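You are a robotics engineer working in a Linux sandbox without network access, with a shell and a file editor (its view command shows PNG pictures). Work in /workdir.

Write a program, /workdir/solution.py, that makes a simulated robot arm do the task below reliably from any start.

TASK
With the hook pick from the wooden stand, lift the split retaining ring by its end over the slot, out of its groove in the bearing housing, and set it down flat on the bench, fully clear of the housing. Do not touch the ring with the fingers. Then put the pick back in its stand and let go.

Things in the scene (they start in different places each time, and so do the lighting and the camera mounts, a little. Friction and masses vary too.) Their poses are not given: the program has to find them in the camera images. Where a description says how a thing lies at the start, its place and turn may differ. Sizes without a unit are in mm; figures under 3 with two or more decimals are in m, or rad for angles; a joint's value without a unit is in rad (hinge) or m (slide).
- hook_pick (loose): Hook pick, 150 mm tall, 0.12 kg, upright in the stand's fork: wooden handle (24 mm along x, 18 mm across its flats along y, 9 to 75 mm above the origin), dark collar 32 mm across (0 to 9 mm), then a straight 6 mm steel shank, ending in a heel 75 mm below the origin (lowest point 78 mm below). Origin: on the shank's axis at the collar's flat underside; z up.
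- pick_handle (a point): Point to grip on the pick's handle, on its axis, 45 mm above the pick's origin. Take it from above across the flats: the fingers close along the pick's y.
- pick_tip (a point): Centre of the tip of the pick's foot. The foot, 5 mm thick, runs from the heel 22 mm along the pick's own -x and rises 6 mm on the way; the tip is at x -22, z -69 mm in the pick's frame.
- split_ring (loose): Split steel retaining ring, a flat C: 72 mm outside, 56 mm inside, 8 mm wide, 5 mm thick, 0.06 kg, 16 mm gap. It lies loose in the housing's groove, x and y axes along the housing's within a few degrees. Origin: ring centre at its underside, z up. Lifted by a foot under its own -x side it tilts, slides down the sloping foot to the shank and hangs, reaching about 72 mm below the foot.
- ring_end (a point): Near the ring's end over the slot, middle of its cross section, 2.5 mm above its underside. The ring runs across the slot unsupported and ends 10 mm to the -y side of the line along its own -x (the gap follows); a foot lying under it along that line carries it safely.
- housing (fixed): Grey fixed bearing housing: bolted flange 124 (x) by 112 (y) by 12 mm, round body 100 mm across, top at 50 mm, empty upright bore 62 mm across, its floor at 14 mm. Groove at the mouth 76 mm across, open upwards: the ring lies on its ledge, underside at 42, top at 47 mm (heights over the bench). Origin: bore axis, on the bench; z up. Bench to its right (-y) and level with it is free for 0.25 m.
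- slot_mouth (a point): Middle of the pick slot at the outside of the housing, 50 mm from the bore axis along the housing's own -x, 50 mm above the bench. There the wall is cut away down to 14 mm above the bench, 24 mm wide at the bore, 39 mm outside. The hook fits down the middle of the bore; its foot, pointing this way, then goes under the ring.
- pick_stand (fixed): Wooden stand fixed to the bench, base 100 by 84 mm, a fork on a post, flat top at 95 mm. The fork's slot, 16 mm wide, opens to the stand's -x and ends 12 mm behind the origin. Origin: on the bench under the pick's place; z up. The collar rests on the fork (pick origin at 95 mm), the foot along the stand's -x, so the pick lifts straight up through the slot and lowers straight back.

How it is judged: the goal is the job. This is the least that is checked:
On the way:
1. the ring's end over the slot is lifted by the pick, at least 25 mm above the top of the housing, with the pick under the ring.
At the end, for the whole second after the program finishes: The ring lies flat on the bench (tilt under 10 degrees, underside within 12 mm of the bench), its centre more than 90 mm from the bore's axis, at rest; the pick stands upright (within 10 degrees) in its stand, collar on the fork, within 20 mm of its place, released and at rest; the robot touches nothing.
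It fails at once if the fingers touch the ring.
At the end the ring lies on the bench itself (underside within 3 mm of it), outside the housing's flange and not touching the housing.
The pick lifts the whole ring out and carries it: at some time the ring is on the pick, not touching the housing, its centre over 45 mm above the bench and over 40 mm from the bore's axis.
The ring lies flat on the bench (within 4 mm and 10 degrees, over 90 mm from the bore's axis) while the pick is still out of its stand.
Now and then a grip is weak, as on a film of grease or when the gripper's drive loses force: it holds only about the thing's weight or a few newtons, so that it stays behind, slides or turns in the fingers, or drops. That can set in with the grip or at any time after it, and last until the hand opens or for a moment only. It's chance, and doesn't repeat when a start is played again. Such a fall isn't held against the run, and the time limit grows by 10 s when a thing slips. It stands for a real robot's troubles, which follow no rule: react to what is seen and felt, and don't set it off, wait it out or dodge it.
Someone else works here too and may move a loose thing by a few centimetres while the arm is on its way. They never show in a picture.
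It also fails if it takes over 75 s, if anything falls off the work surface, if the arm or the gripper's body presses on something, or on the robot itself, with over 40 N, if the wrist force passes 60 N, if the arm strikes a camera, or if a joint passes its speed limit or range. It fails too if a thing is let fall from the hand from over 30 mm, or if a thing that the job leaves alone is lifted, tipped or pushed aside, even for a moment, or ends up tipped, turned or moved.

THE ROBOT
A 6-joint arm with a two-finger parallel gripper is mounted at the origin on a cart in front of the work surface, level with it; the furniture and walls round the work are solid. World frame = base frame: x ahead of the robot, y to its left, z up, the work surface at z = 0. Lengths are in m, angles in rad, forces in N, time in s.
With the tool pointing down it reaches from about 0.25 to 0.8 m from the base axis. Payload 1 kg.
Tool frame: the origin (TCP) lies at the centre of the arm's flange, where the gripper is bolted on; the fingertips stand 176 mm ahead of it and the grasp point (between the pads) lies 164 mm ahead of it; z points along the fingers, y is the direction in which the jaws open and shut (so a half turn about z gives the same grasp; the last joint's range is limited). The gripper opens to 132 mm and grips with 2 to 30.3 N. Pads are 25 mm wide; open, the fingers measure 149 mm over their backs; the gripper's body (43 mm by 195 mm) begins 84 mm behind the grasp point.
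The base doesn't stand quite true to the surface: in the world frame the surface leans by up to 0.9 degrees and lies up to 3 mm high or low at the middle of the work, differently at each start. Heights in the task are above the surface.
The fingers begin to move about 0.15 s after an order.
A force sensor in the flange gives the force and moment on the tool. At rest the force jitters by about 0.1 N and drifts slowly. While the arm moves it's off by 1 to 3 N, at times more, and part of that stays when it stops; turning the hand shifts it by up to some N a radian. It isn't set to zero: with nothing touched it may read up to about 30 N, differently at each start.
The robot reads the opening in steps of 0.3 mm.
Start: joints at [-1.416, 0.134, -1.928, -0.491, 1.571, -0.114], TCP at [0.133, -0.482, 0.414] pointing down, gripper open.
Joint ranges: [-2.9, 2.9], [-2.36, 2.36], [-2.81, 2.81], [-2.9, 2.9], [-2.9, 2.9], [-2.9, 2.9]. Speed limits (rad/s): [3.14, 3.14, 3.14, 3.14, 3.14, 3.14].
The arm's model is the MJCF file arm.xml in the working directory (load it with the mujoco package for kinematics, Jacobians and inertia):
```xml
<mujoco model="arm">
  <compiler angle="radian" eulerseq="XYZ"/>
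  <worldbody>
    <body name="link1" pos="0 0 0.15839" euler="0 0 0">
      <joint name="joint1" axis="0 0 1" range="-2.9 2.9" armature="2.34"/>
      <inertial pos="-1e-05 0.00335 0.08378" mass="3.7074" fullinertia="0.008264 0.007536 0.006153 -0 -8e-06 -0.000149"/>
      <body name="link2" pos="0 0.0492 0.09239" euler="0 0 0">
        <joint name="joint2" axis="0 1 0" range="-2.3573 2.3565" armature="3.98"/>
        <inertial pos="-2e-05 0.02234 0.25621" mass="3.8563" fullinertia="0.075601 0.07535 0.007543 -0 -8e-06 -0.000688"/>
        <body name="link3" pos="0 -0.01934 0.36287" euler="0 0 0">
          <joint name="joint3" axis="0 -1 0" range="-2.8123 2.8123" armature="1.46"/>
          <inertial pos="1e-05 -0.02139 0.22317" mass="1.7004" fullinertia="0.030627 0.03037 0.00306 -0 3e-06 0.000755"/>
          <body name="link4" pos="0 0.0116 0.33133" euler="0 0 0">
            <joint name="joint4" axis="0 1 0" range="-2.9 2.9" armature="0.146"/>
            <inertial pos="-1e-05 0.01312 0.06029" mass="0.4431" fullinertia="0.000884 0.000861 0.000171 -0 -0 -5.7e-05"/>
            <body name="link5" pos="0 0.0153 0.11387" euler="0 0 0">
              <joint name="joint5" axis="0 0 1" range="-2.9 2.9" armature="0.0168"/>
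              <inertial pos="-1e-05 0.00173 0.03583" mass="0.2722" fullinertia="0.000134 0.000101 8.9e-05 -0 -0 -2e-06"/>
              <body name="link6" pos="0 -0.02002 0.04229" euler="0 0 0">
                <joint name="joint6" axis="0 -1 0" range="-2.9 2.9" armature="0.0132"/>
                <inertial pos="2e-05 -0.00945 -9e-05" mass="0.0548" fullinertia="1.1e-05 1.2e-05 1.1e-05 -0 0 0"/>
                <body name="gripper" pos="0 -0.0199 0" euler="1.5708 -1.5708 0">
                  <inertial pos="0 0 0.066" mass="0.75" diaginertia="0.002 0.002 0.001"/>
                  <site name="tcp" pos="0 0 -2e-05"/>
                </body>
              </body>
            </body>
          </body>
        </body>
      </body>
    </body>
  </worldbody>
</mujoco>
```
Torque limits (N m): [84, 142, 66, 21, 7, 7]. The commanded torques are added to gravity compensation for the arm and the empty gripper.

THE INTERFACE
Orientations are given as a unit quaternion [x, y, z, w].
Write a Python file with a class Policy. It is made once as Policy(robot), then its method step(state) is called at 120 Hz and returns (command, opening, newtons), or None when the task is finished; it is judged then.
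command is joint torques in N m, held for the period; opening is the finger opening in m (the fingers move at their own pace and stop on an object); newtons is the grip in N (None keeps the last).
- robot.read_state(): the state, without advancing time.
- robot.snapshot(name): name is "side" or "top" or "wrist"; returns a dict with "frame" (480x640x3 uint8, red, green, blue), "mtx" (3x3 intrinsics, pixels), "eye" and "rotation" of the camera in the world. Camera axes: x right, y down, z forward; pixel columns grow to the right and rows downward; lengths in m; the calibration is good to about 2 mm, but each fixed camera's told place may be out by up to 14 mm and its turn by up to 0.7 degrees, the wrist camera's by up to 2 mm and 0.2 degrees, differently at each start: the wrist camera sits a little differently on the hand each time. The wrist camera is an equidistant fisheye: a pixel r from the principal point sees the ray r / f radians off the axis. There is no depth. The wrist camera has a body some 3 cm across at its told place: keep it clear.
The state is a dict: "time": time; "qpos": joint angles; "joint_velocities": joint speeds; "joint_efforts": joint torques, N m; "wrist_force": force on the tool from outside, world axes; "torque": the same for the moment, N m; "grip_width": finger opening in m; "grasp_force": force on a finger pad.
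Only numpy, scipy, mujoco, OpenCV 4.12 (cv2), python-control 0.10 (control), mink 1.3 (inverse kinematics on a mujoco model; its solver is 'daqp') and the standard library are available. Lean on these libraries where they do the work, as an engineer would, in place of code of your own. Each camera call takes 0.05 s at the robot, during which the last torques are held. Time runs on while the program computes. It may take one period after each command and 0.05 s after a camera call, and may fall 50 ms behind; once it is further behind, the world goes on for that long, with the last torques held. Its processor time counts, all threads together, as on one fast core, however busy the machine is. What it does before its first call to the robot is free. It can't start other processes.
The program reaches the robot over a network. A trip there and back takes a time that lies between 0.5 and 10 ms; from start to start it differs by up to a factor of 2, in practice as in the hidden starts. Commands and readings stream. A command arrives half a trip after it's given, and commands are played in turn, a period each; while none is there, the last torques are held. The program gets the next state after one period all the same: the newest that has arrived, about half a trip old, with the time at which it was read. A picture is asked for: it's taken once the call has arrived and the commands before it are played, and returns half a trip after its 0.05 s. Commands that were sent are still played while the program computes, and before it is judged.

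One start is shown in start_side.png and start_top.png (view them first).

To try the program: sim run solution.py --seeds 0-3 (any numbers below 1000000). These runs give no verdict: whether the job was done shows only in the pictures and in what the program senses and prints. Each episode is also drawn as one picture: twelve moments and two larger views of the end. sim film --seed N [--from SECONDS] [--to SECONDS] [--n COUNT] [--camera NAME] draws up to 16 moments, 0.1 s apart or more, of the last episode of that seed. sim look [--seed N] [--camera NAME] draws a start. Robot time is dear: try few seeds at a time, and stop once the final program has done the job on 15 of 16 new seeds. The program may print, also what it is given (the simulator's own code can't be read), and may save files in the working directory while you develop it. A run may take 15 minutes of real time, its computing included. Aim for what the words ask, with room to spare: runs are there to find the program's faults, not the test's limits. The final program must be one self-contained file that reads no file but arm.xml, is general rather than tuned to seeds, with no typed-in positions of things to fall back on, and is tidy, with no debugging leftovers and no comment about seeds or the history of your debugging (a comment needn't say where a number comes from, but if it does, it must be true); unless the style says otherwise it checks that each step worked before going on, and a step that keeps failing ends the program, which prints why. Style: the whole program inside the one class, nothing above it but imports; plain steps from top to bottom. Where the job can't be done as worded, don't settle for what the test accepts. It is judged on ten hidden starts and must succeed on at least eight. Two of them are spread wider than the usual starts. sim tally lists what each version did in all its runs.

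View /workdir/start_side.png

View /workdir/start_top.png

```bash
cd /workdir; ls -la; cat arm.xml; sim --help; sim run --help; sim look --help; sim film --help; nproc
```

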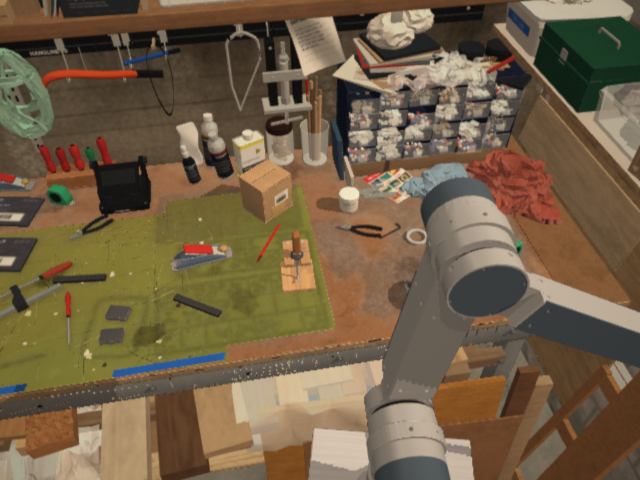

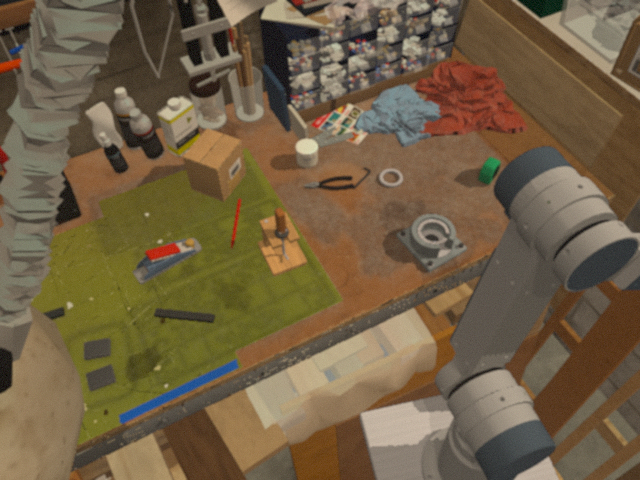

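```text
total 956
drwxr-xr-x  3 agent agent   4096 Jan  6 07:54 .
drwxr-xr-x 23 root  root    4096 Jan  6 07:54 ..
-rw-r--r--  1 agent agent   2075 Jan  1  1970 arm.xml
drwxr-xr-x  2 agent agent   4096 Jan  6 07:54 pics
-rw-r--r--  1 agent agent 426243 Jan  1  1970 start_side.png
-rw-r--r--  1 agent agent 531881 Jan  1  1970 start_top.png
<mujoco model="arm">
  <compiler angle="radian" eulerseq="XYZ"/>
  <worldbody>
    <body name="link1" pos="0 0 0.15839" euler="0 0 0">
      <joint name="joint1" axis="0 0 1" range="-2.9 2.9" armature="2.34"/>
      <inertial pos="-1e-05 0.00335 0.08378" mass="3.7074" fullinertia="0.008264 0.007536 0.006153 -0 -8e-06 -0.000149"/>
      <body name="link2" pos="0 0.0492 0.09239" euler="0 0 0">
        <joint name="joint2" axis="0 1 0" range="-2.3573 2.3565" armature="3.98"/>
        <inertial pos="-2e-05 0.02234 0.25621" mass="3.8563" fullinertia="0.075601 0.07535 0.007543 -0 -8e-06 -0.000688"/>
        <body name="link3" pos="0 -0.01934 0.36287" euler="0 0 0">
          <joint name="joint3" axis="0 -1 0" range="-2.8123 2.8123" armature="1.46"/>
          <inertial pos="1e-05 -0.02139 0.22317" mass="1.7004" fullinertia="0.030627 0.03037 0.00306 -0 3e-06 0.000755"/>
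          <body name="link4" pos="0 0.0116 0.33133" euler="0 0 0">
            <joint name="joint4" axis="0 1 0" range="-2.9 2.9" armature="0.146"/>
            <inertial pos="-1e-05 0.01312 0.06029" mass="0.4431" fullinertia="0.000884 0.000861 0.000171 -0 -0 -5.7e-05"/>
            <body name="link5" pos="0 0.0153 0.11387" euler="0 0 0">
              <joint name="joint5" axis="0 0 1" range="-2.9 2.9" armature="0.0168"/>
              <inertial pos="-1e-05 0.00173 0.03583" mass="0.2722" fullinertia="0.000134 0.000101 8.9e-05 -0 -0 -2e-06"/>
              <body name="link6" pos="0 -0.02002 0.04229" euler="0 0 0">
                <joint name="joint6" axis="0 -1 0" range="-2.9 2.9" armature="0.0132"/>
                <inertial pos="2e-05 -0.00945 -9e-05" mass="0.0548" fullinertia="1.1e-05 1.2e-05 1.1e-05 -0 0 0"/>
                <body name="gripper" pos="0 -0.0199 0" euler="1.5708 -1.5708 0">
                  <inertial pos="0 0 0.066" mass="0.75" diaginertia="0.002 0.002 0.001"/>
                  <site name="tcp" pos="0 0 -2e-05"/>
                </body>
              </body>
            </body>
          </body>
        </body>
      </body>
    </body>
  </worldbody>
</mujoco>usage: sim [-h] {run,look,film,tally} ...

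positional arguments:
  {run,look,film,tally}

options:
  -h, --help            show this help message and exit
usage: sim run [-h] [--seeds SEEDS] [--film] program

positional arguments:
  program

options:
  -h, --help     show this help message and exit
  --seeds SEEDS
  --film
usage: sim look [-h] [--seed SEED] [--camera CAMERA]

options:
  -h, --help       show this help message and exit
  --seed SEED
  --camera CAMERA
usage: sim film [-h] [--seed SEED] [--from START] [--to STOP] [--n N]
                [--camera CAMERA]

options:
  -h, --help       show this help message and exit
  --seed SEED
  --from START
  --to STOP
  --n N
  --camera CAMERA
4
```

```bash
cd /workdir; for s in 0 1 2 3 4 5; do sim look --seed $s --camera top; done; sim look --seed 0 --camera wrist; sim look --seed 0; ls pics; python -c "import matplotlib, PIL; print('ok')"; python --version
```

```text
picture: /workdir/pics/look_1.png
picture: /workdir/pics/look_2.png
picture: /workdir/pics/look_3.png
picture: /workdir/pics/look_4.png
picture: /workdir/pics/look_5.png
picture: /workdir/pics/look_6.png
picture: /workdir/pics/look_7.png
picture: /workdir/pics/look_8.png
look_1.png
look_2.png
look_3.png
look_4.png
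look_5.png
look_6.png
look_7.png
look_8.png
ok
Python 3.13.15
```

```bash
cd /workdir; python -c "
import cv2,numpy as np
I=[cv2.imread(f'pics/look_{i}.png') for i in range(1,9)]
print([i.shape for i in I])
I=[cv2.resize(i,(640,480)) for i in I]
cv2.imwrite('m.png',np.vstack([np.hstack(I[:3]),np.hstack(I[3:6]),np.hstack(I[6:]+[I[0]*0])]))"
```

View /workdir/m.png

```text
[(480, 640, 3), (480, 640, 3), (480, 640, 3), (480, 640, 3), (480, 640, 3), (480, 640, 3), (480, 640, 3), (480, 640, 3)]
```

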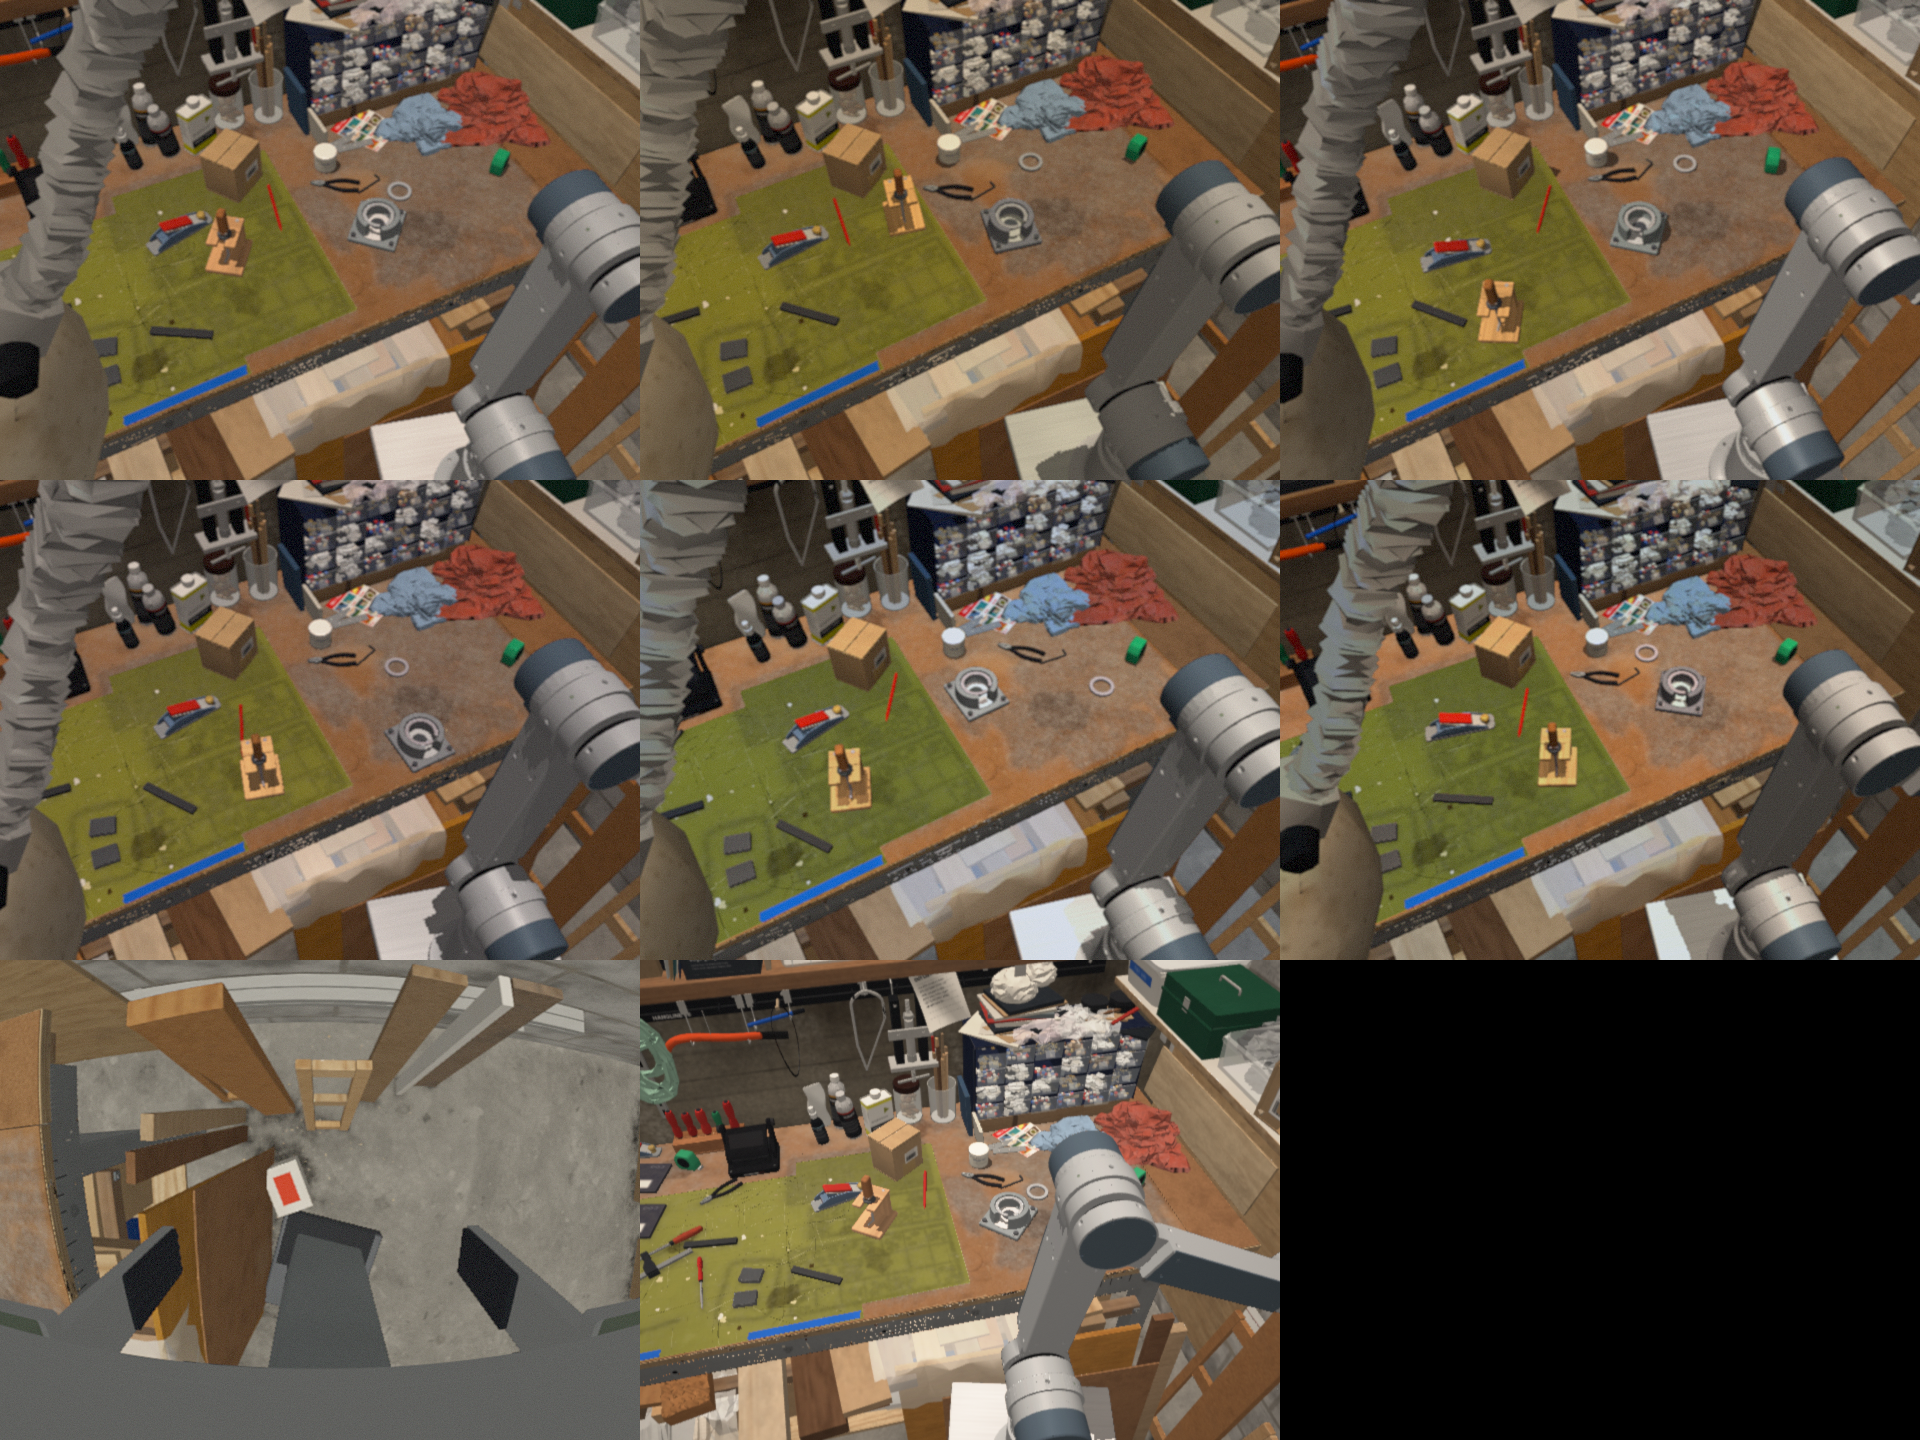

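```bash
cd /workdir; mkdir -p dev data; cat > dev/probe.py <<'E'
import pickle, time
import numpy as np, mujoco, mink, cv2
from scipy.spatial.transform import Rotation as Rot
class Policy:
    DT=1/120
    def __init__(self, robot):
        self.robot=robot
        self.model=mujoco.MjModel.from_xml_path('arm.xml'); self.model.opt.gravity[:]=0
        self.data=mujoco.MjData(self.model)
        self.cfg=mink.Configuration(self.model)
        self.task=mink.FrameTask('tcp','site',1.0,1.0)
        self.s=robot.read_state()
        self.q=np.array(self.s['qpos']); self.qd=np.zeros(6); self.qdd=np.zeros(6); self.I=np.zeros(6)
        self.open=0.132; self.log=[]; self.pics=[]
        self.T=self.fk(self.q); print(self.T.round(3), self.s)
        self.gen=self.run()
    def fk(self,q):
        self.data.qpos[:]=q; mujoco.mj_kinematics(self.model,self.data)
        T=np.eye(4); T[:3,:3]=self.data.site_xmat[0].reshape(3,3); T[:3,3]=self.data.site_xpos[0]; return T
    def ik(self,T,q,n=2):
        self.cfg.update(q); self.task.set_target(mink.SE3.from_matrix(T))
        for _ in range(n):
            self.cfg.integrate_inplace(mink.solve_ik(self.cfg,[self.task],1.0,'daqp',1e-6),1.0)
        return self.cfg.q.copy()
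    def step(self,s):
        self.s=s
        q0,qd0=self.q.copy(),self.qd.copy()
        try: next(self.gen)
        except StopIteration:
            pickle.dump((self.log,self.pics),open('data/probe.pkl','wb')); return None
        self.qd=(self.q-q0)/self.DT; self.qdd=(self.qd-qd0)/self.DT
        d=self.data; d.qpos[:]=s['qpos']; d.qvel[:]=self.qd
        mujoco.mj_forward(self.model,d)
        e=q0-qd0*self.DT-s['qpos']; w=20
        self.I+=e*self.DT*4*w*w
        d.qacc[:]=self.qdd+w*w*e+1.6*w*(qd0-s['joint_velocities'])+self.I
        tau=np.zeros(6); mujoco.mj_mulM(self.model,d,tau,d.qacc); tau+=d.qfrc_bias
        self.log.append((dict(s),self.q.copy(),tau.copy()))
        return tau,self.open,20
    def movej(self,q1,t):
        q0=self.q.copy(); n=int(t/self.DT)
        for i in range(1,n+1):
            u=i/n; self.q=q0+(q1-q0)*(10*u**3-15*u**4+6*u**5); yield
    def wait(self,t):
        for i in range(int(t/self.DT)): yield
    def snap(self,n):
        p=self.robot.snapshot(n); p['name']=n; p['T']=self.fk(self.s['qpos']); p['t']=self.s['time']; self.pics.append(p)
        T=p['T']
        print(n,p['eye'],np.round(p['mtx'],1).tolist(), 'tool:',T[:3,:3].T@(p['eye']-T[:3,3]),(T[:3,:3].T@p['rotation']).round(3).tolist())
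    def down(self,x,y,z,yaw):
        T=np.eye(4); T[:3,:3]=Rot.from_euler('z',yaw).as_matrix()@self.R0; T[:3,3]=x,y,z; return T
    def run(self):
        for n in ('top','side','wrist'): self.snap(n)
        self.R0=np.diag([1.,-1,-1]) if self.T[1,0]<0 else np.diag([-1.,1,-1])
        q=self.q.copy(); q[0]=0
        first=True
        for x,y,z,yaw in [(.42,-.15,.47,0),(.42,.1,.47,0),(.5,.1,.40,0),(.5,-.15,.38,0)]:
            q=self.ik(self.down(x,y,z,yaw),q,30); print(q.round(2))
            yield from self.movej(q,2.0 if first else 1.3); first=False
            yield from self.wait(.6); self.snap('wrist')
        self.snap('top'); self.snap('side')
        yield from self.wait(.3)
E
sim run dev/probe.py --seeds 0
```

```text
seed 0: stopped at 0.05 s: the program stopped with an error, or used up its computing time (0.05 s)
  peaks (forces smoothed over 0.04 s; joint_speed as a share of its limit): {'wrist_N': 0.05, 'joint_speed': 0.0}
  printed:
    Traceback (most recent call last):
      File "/workdir/dev/probe.py", line 28, in step
        try: next(self.gen)
             ~~~~^^^^^^^^^^
      File "/workdir/dev/probe.py", line 53, in run
        for n in ('top','side','wrist'): self.snap(n)
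                                         ~~~~~~~~~^^^
      File "/workdir/dev/probe.py", line 49, in snap
        print(n,p['eye'],np.round(p['mtx'],1).tolist(), 'tool:',T[:3,:3].T@(p['eye']-T[:3,3]),(T[:3,:3].T@p['rotation']).round(3).tolist())
                                                                                               ~~~~~~~~~~^~~~~~~~~~~~~~
    ValueError: matmul: Input operand 1 has a mismatch in its core dimension 0, with gufunc signature (n?,k),(k,m?)->(n?,m?) (size 4 is different from 3)
    [[ 0.266 -0.964 -0.     0.133]
     [-0.964 -0.266  0.002 -0.482]
     [-0.002 -0.    -1.     0.413]
     [ 0.     0.     0.     1.   ]] {'time': 0.0, 'qpos': array([-1.41580217,  0.1344707 , -1.92932599, -0.49060778,  1.57080058,
           -0.11381107]), 'joint_velocities': array([ 6.17788577e-04, -3.57143849e-04, -1.24773529e-03, -5.16868602e-04,
           -1.02768167e-03, -3.93328188e-05]), 'joint_efforts': array([-3.62608996e-02, -1.21639643e+01,  9.59853460e+00, -1.94933602e+00,
           -1.91470486e-03,  2.07314128e-03]), 'wrist_force': array([ 2.68978087,  4.66918803, -7.78895789]), 'torque': array([ 0.15948667, -0.01792145,  0.0458061 ]), 'grasp_force': 0.0, 'grip_width': 0.13192}
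1 run
```

```bash
cd /workdir; sed -i "s/p=self.robot.snapshot(n);/p=dict(self.robot.snapshot(n)); p['rotation']=Rot.from_quat(p['rotation']).as_matrix();/" dev/probe.py; sim run dev/probe.py --seeds 0
```

```text
seed 0: ran (10.37 s)
  peaks (forces smoothed over 0.04 s; joint_speed as a share of its limit): {'wrist_N': 0.74, 'joint_speed': 0.32}
  printed:
    [[ 0.266 -0.964 -0.     0.133]
     [-0.964 -0.266  0.002 -0.482]
     [-0.002 -0.    -1.     0.413]
     [ 0.     0.     0.     1.   ]] {'time': 0.0, 'qpos': array([-1.41580217,  0.1344707 , -1.92932599, -0.49060778,  1.57080058,
           -0.11381107]), 'joint_velocities': array([ 6.17788577e-04, -3.57143849e-04, -1.24773529e-03, -5.16868602e-04,
           -1.02768167e-03, -3.93328188e-05]), 'joint_efforts': array([-3.62608996e-02, -1.21639643e+01,  9.59853460e+00, -1.94933602e+00,
           -1.91470486e-03,  2.07314128e-03]), 'wrist_force': array([ 2.68978087,  4.66918803, -7.78895789]), 'torque': array([ 0.15948667, -0.01792145,  0.0458061 ]), 'grasp_force': 0.0, 'grip_width': 0.13192}
    top [-0.25167531  0.3234302   1.14249394] [[618.8, 0.0, 320.3], [0.0, 618.8, 229.7], [0.0, 0.0, 1.0]] tool: [-0.88020542  0.15653832 -0.72715613] [[0.899, -0.345, 0.271], [0.439, 0.704, -0.558], [0.002, 0.621, 0.784]]
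    side [-0.38103013  0.09080464  1.05764046] [[553.1, 0.0, 322.6], [0.0, 553.1, 250.0], [0.0, 0.0, 1.0]] tool: [-0.69008596  0.34305146 -0.6428064 ] [[0.975, -0.178, 0.135], [0.222, 0.705, -0.674], [0.025, 0.686, 0.727]]
    wrist [ 0.14888977 -0.54605804  0.39380594] [[371.6, 0.0, 321.3], [0.0, 371.6, 231.2], [0.0, 0.0, 1.0]] tool: [0.06621666 0.001482   0.01932808] [[0.0, -0.97, -0.243], [1.0, 0.001, -0.0], [0.0, -0.243, 0.97]]
    [-0.47 -0.08 -1.97 -0.31  1.57 -0.47]
    wrist [ 0.48631254 -0.15074843  0.45069381] [[371.6, 0.0, 321.3], [0.0, 371.6, 231.2], [0.0, 0.0, 1.0]] tool: [0.06621762 0.00148227 0.01933488] [[0.0, -0.97, -0.243], [1.0, 0.001, -0.0], [0.0, -0.243, 0.97]]
    [ 0.1  -0.12 -2.   -0.31  1.57  0.1 ]
    wrist [0.48601954 0.09810603 0.45066756] [[371.6, 0.0, 321.3], [0.0, 371.6, 231.2], [0.0, 0.0, 1.0]] tool: [0.06621532 0.00148342 0.01932355] [[0.0, -0.97, -0.243], [1.0, 0.001, -0.0], [0.0, -0.243, 0.97]]
    [ 0.09  0.18 -1.92 -0.53  1.57  0.09]
    wrist [0.56638799 0.09858793 0.38057367] [[371.6, 0.0, 321.3], [0.0, 371.6, 231.2], [0.0, 0.0, 1.0]] tool: [0.06621521 0.00148356 0.01933345] [[0.0, -0.97, -0.243], [1.0, 0.001, -0.0], [0.0, -0.243, 0.97]]
    [-0.4   0.24 -1.92 -0.59  1.57 -0.4 ]
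    wrist [ 0.56608604 -0.15124307  0.36064528] [[371.6, 0.0, 321.3], [0.0, 371.6, 231.2], [0.0, 0.0, 1.0]] tool: [0.06621581 0.00148214 0.01933125] [[0.0, -0.97, -0.243], [1.0, 0.001, -0.0], [0.0, -0.243, 0.97]]
    top [-0.25167531  0.3234302   1.14249394] [[618.8, 0.0, 320.3], [0.0, 618.8, 229.7], [0.0, 0.0, 1.0]] tool: [-0.74573864 -0.48293485 -0.76259319] [[-0.196, -0.769, 0.608], [0.981, -0.157, 0.118], [0.004, 0.62, 0.785]]
    side [-0.38103013  0.09080464  1.05764046] [[553.1, 0.0, 322.6], [0.0, 553.1, 250.0], [0.0, 0.0, 1.0]] tool: [-0.87787688 -0.25187669 -0.67774601] [[0.033, -0.727, 0.685], [0.999, 0.006, -0.043], [0.027, 0.686, 0.727]]
seed 0 drawn, picture: /workdir/pics/film_2_0.png
1 run
```

```bash
cd /workdir; cp data/probe.pkl data/probe0.pkl; python -c "
import pickle,cv2,numpy as np
import matplotlib; matplotlib.use('Agg'); import matplotlib.pyplot as plt
log,pics=pickle.load(open('data/probe.pkl','rb'))
I=[cv2.resize(p['frame'][...,::-1],None,fx=1.5,fy=1.5,interpolation=cv2.INTER_CUBIC) for p in pics[3:7]]
cv2.imwrite('m.png',np.vstack([np.hstack(I[:2]),np.hstack(I[2:])]))
t=np.array([l[0]['time'] for l in log]);q=np.array([l[0]['qpos'] for l in log]);r=np.array([l[1] for l in log]);tau=np.array([l[2] for l in log]);F=np.array([l[0]['wrist_force'] for l in log]);v=np.array([l[0]['joint_velocities'] for l in log])
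f,a=plt.subplots(4,1,figsize=(16,13));a[0].plot(t[2:],(r[:-2]-q[2:])*1e3);a[0].legend('123456');a[1].plot(t,tau);a[2].plot(t,F-F[0]);a[3].plot(t,v)
for x in a:x.grid()
plt.tight_layout();plt.savefig('p.png')"
```

View /workdir/m.png

View /workdir/p.png

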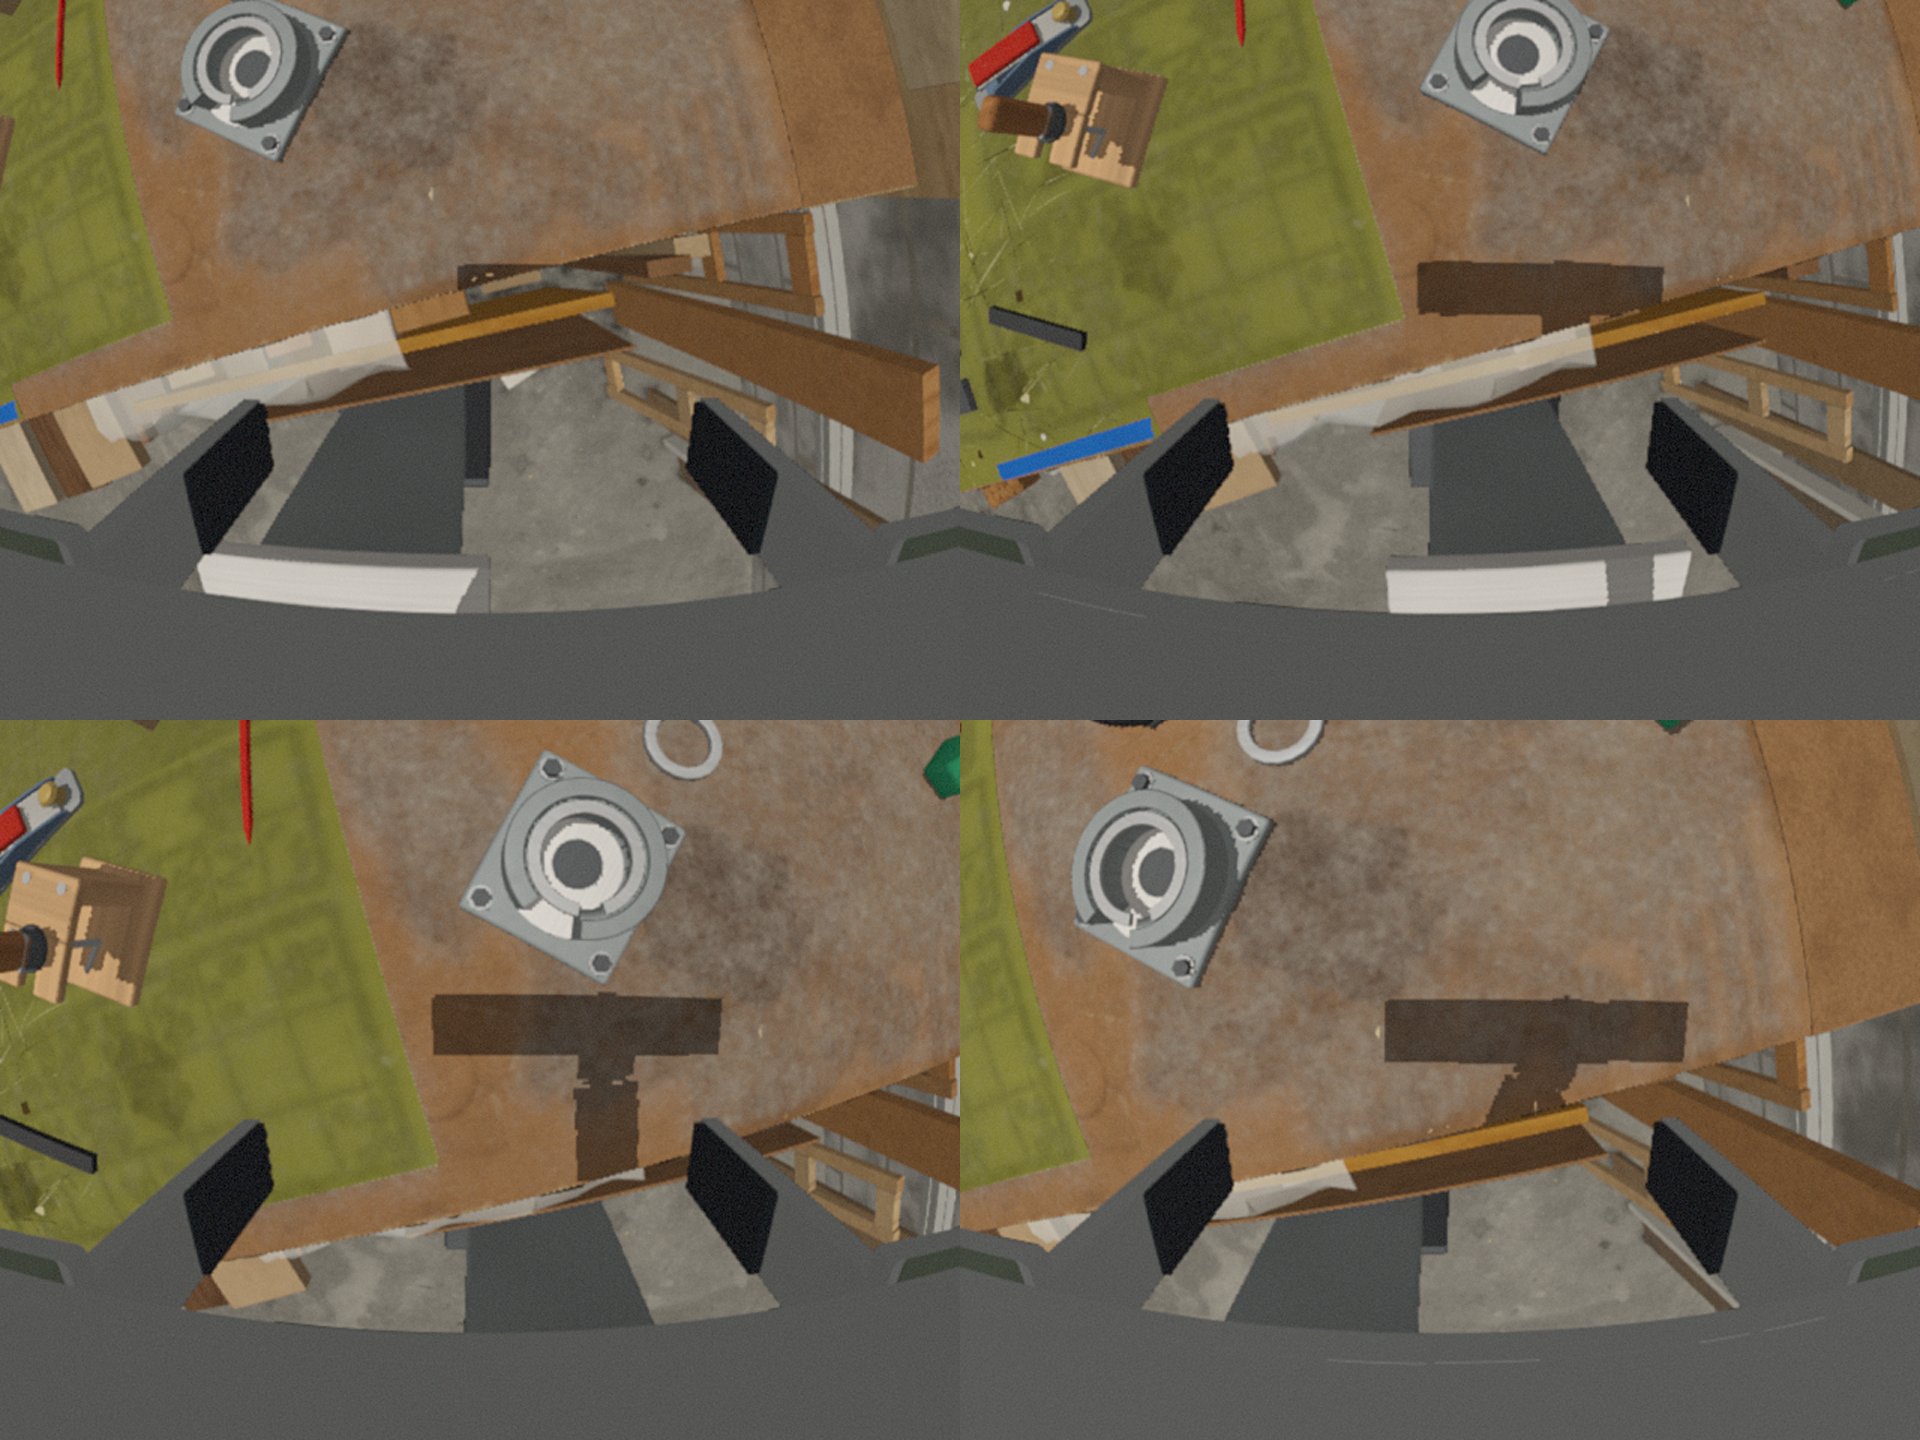

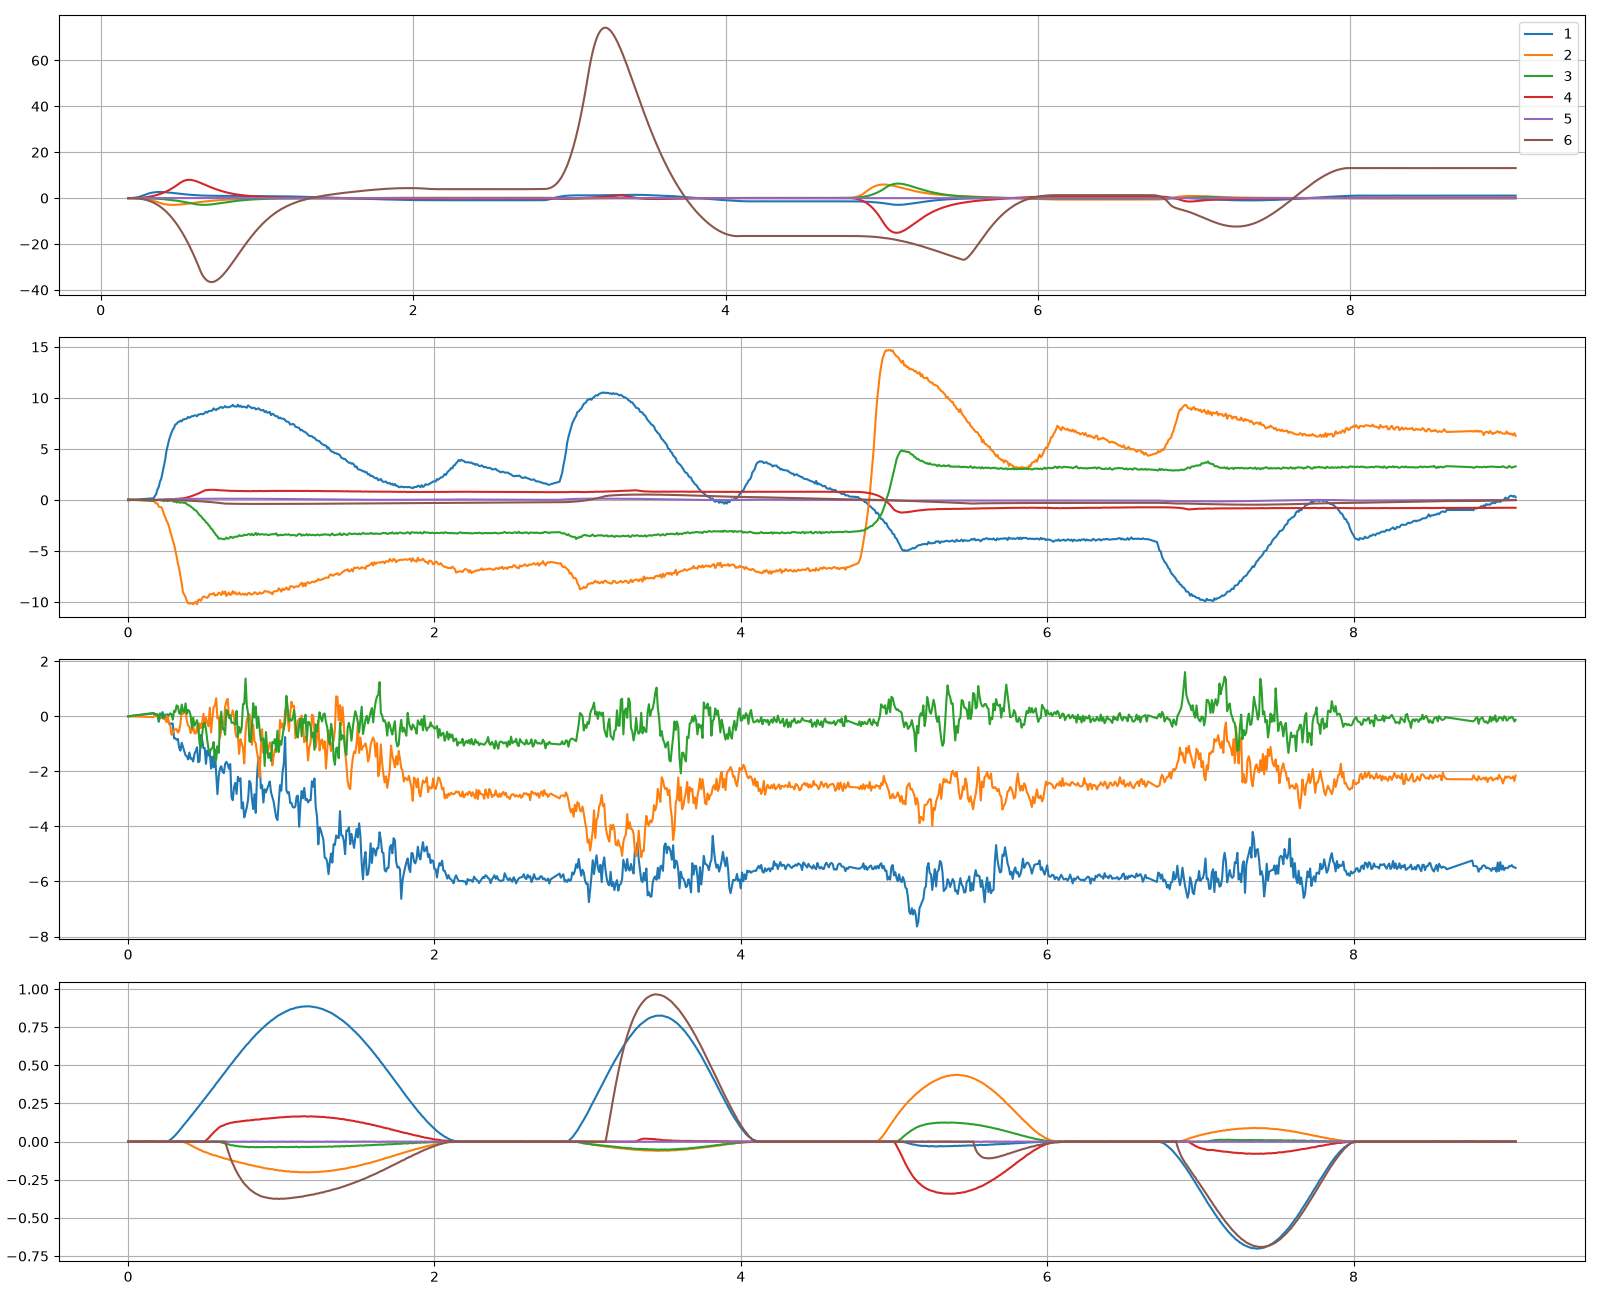

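```bash
cd /workdir; mkdir -p looks; for s in $(seq 0 23); do f=$(sim look --seed $s --camera top | awk '{print $2}'); cp $f looks/top_$s.png; done
cat > dev/ortho.py <<'E'
import pickle,cv2,numpy as np
log,pics=pickle.load(open('data/probe0.pkl','rb'))
p=pics[0]; ref=p['frame'][...,::-1].copy()
sift=cv2.SIFT_create(3000); k0,d0=sift.detectAndCompute(ref,None)
def ortho(im):
    k,d=sift.detectAndCompute(im,None)
    m=[a for a,b in cv2.BFMatcher().knnMatch(d0,d,2) if a.distance<.7*b.distance]
    H,inl=cv2.findHomography(np.float32([k0[a.queryIdx].pt for a in m]),np.float32([k[a.trainIdx].pt for a in m]),cv2.RANSAC,2)
    X,Y=np.meshgrid(np.linspace(.9,.2,315),np.linspace(.55,-.5,473),indexing='ij')
    P=np.stack([X,Y,0*X],-1)-p['eye']; c=P@p['rotation']; u=c@p['mtx'].T; u=u@H.T; u=(u[...,:2]/u[...,2:]).astype('f4')
    o=cv2.remap(im,u[...,0],u[...,1],cv2.INTER_CUBIC)
    for x in np.arange(.2,.91,.1):
        for y in np.arange(-.5,.51,.1): cv2.circle(o,(int((.55-y)*450),int((.9-x)*450)),1,(255,255,0) if abs(y)>.01 else (0,0,255),-1)
    return o
O=[ortho(cv2.imread(f'looks/top_{s}.png')) for s in range(24)]
cv2.imwrite('m.png',np.vstack([np.hstack(O[i:i+4]) for i in range(0,24,4)]))
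E
python dev/ortho.py
```

View /workdir/m.png

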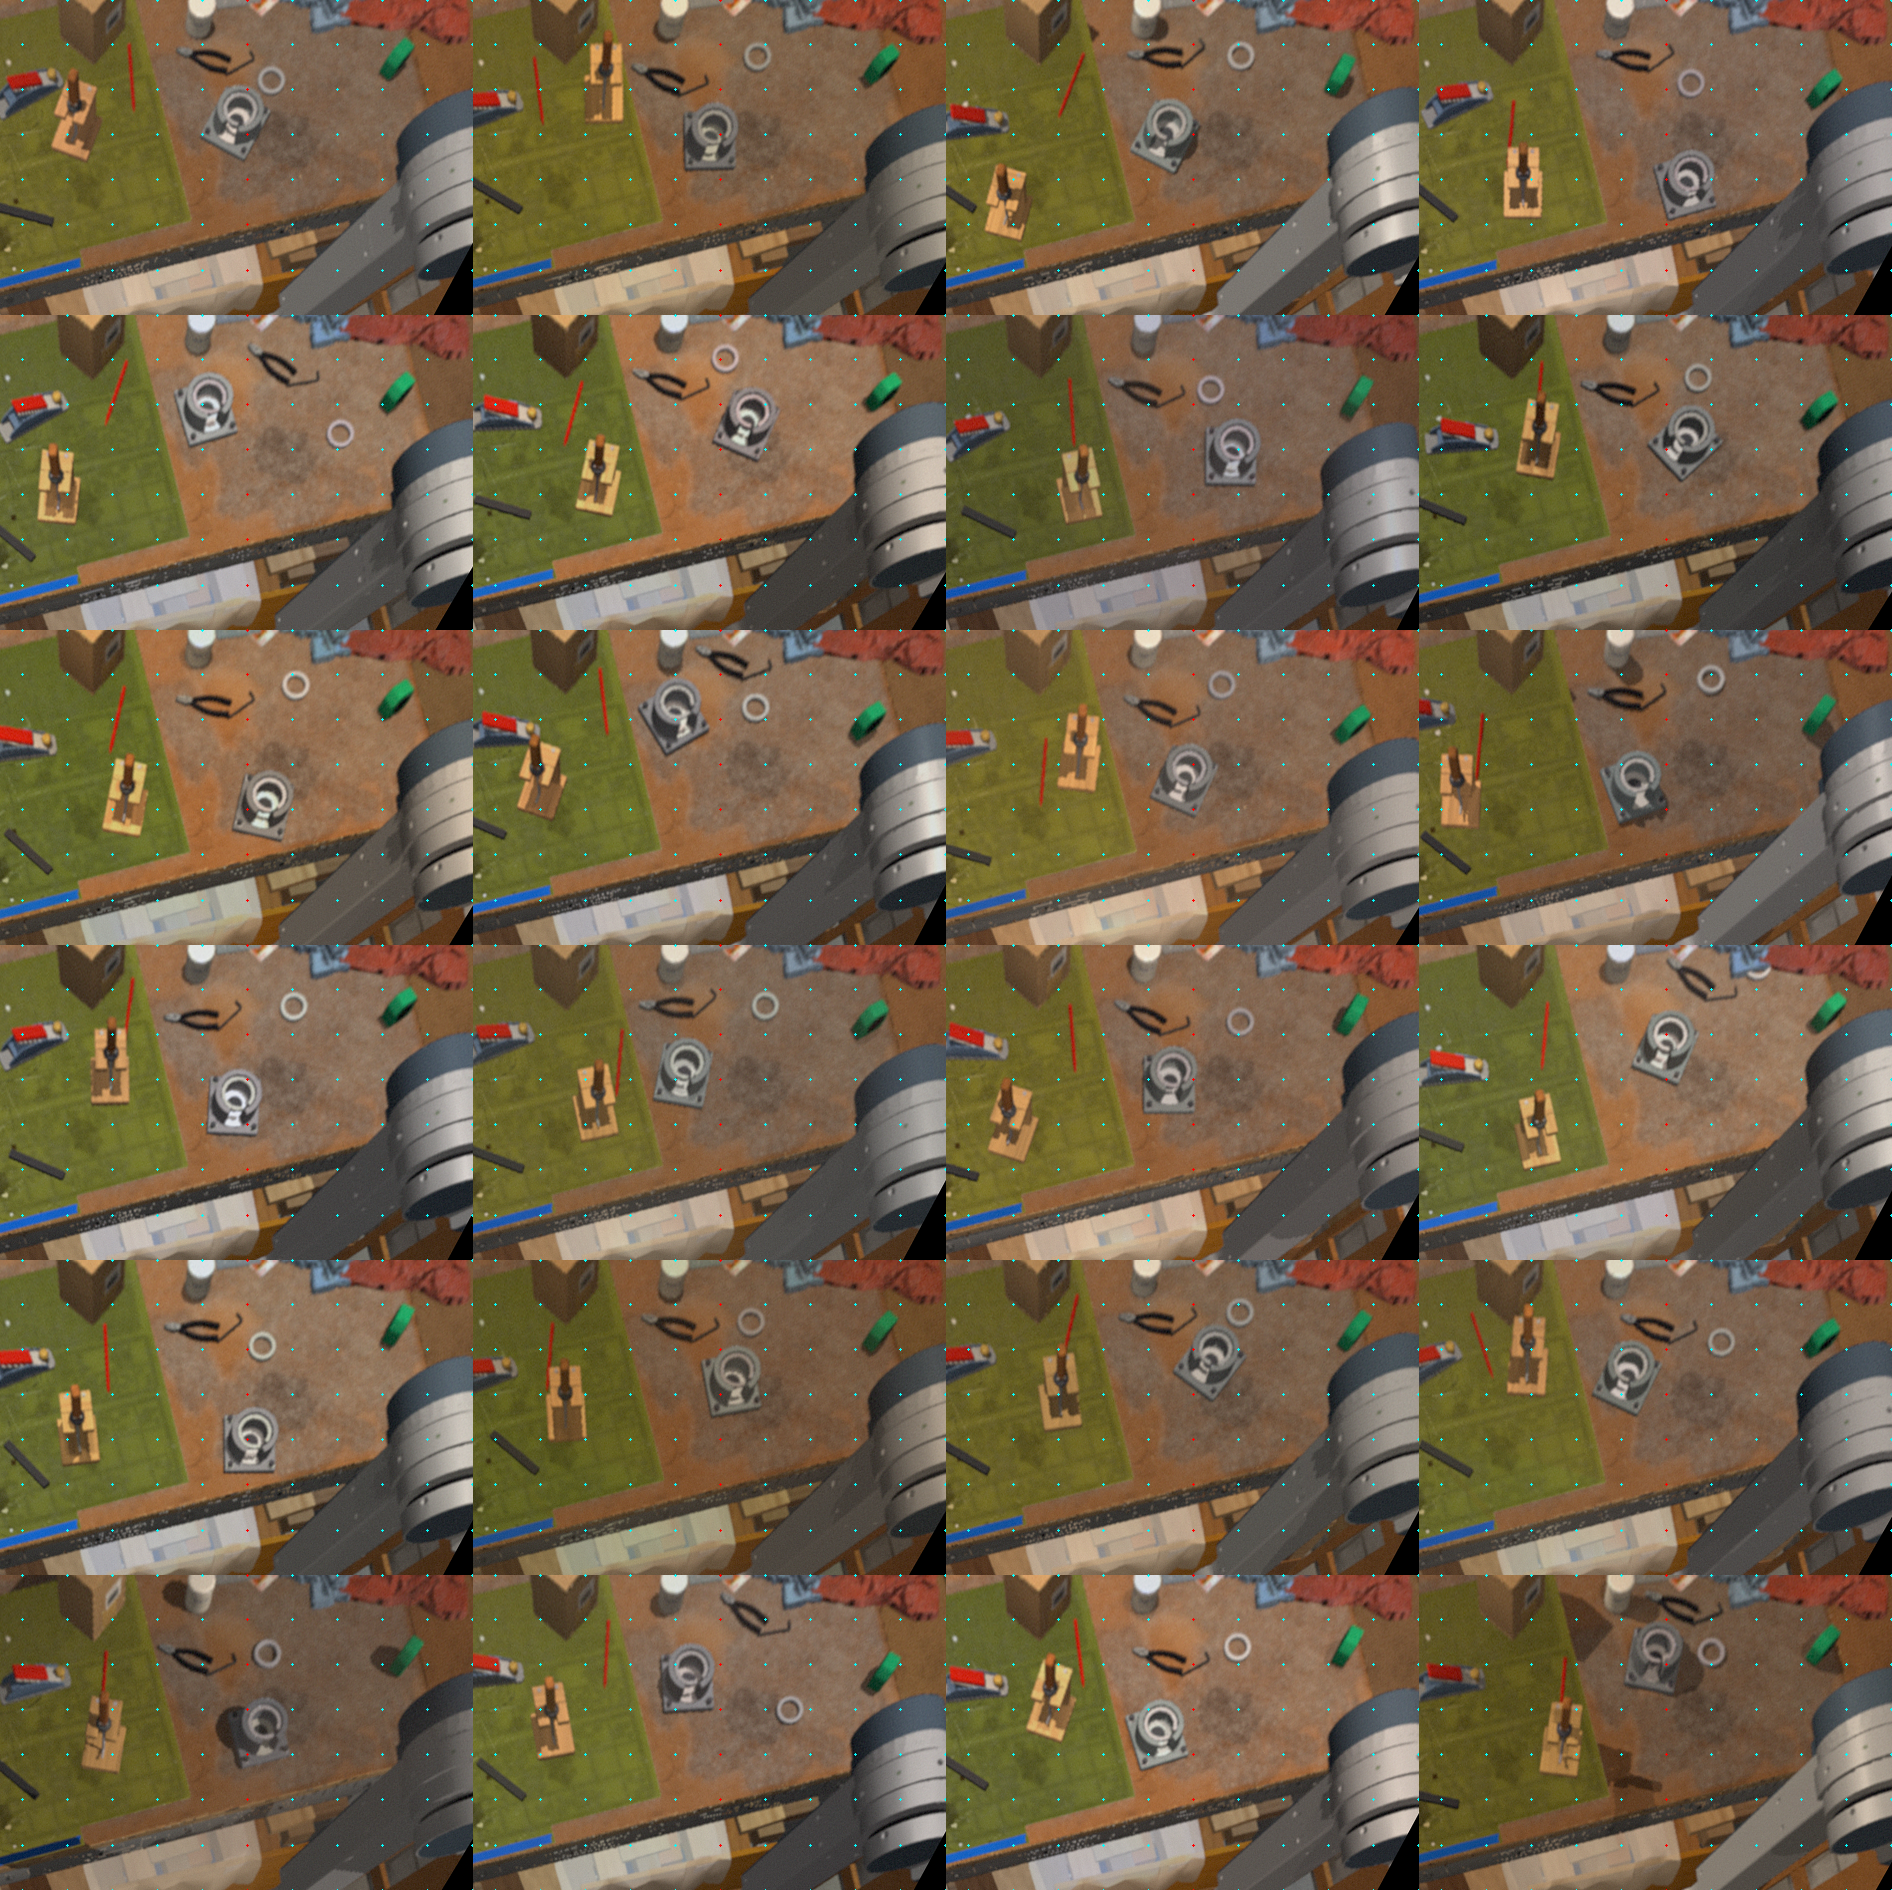

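```bash
cd /workdir; cat > dev/util.py <<'E'
import pickle,cv2,numpy as np
def ray(p,uv):
    K=p['mtx']; a=(np.array(uv,float)-K[:2,2])/K[0,0]
    if p['name']=='wrist':
        r=np.linalg.norm(a); d=np.r_[a/r*np.sin(r),np.cos(r)]
    else: d=np.r_[a,1]; d/=np.linalg.norm(d)
    return p['rotation']@d
def hit(p,uv,z):
    d=ray(p,uv); return p['eye']+d*(z-p['eye'][2])/d[2]
def proj(p,P):
    c=(P-p['eye'])@p['rotation']; K=p['mtx']
    if p['name']=='wrist':
        r=np.hypot(c[...,0],c[...,1])+1e-12; s=np.arctan2(r,c[...,2])/r
    else: s=1/c[...,2]
    return c[...,:2]*s[...,None]*K[0,0]+K[:2,2]
E
python -c "
import sys; sys.path.insert(0,'dev')
from util import *
log,pics=pickle.load(open('data/probe0.pkl','rb'))
print(hit(pics[4],((1053-960)/1.5,121/1.5),.1),hit(pics[5],(33/1.5,(948-720)/1.5),.1),hit(pics[5],(585/1.5,(858-720)/1.5),.05))
print(hit(pics[4],((1043-960)/1.5,54/1.5),.095),hit(pics[4],((1100-960)/1.5,59/1.5),.095))
"
python - <<'E'
s=open('/workdir/dev/probe.py').read()
s=s.replace("tau+=d.qfrc_bias","tau+=d.qfrc_bias+np.array([3.8,6.2,3.0,.72,.27,.27])*np.tanh((self.qd+6*e)/.012)*.9")
s=s[:s.index("        q=self.q.copy(); q[0]=0")]
s+='''        q=self.q.copy(); q[0]=0
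        first=True
        def P(c,yaw,dx,dy,z,dyaw=0): return (c[0]+np.cos(yaw)*dx-np.sin(yaw)*dy,c[1]+np.sin(yaw)*dx+np.cos(yaw)*dy,z,yaw+dyaw)
        H=(.615,.03);S=SS
        for x,y,z,yaw in [P(H,-.49,-.02,0,.40),P(H,-.49,-.03,0.04,.28),P(H,-.49,-.03,-.04,.28),P(S,-.25,-.03,-.09,.38),P(S,-.25,-.11,0,.38),P(S,-.25,-.05,.07,.38),P(S,-.25,0,0,.38),P(S,-.25,0,0,.304)]:
            q=self.ik(self.down(x,y,z,yaw),q,30); print(q.round(2))
            yield from self.movej(q,2.2 if first else 1.3); first=False
            yield from self.wait(.4); self.snap('wrist')
        self.open=0
        yield from self.wait(1.5); self.snap('wrist')
        for z in np.linspace(.304,.42,5)[1:]:
            q=self.ik(self.down(*P(S,-.25,0,0,z)),q,30); yield from self.movej(q,.6)
            yield from self.wait(.2); self.snap('wrist')
        self.snap('top'); self.snap('side')
        q=self.ik(self.down(*P(H,-.49,0,0,.38)),q,30); yield from self.movej(q,2)
        yield from self.wait(.2); self.snap('wrist');self.snap('top'); self.snap('side')
        yield from self.wait(.3)
'''
open('/workdir/dev/probe2.py','w').write(s)
E
```

```text
[0.57491894 0.38544699 0.1       ] [0.57400118 0.38617598 0.1       ] [0.61082346 0.03792315 0.05      ]
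[0.63380188 0.40342262 0.095     ] [0.61601652 0.34482841 0.095     ]
```

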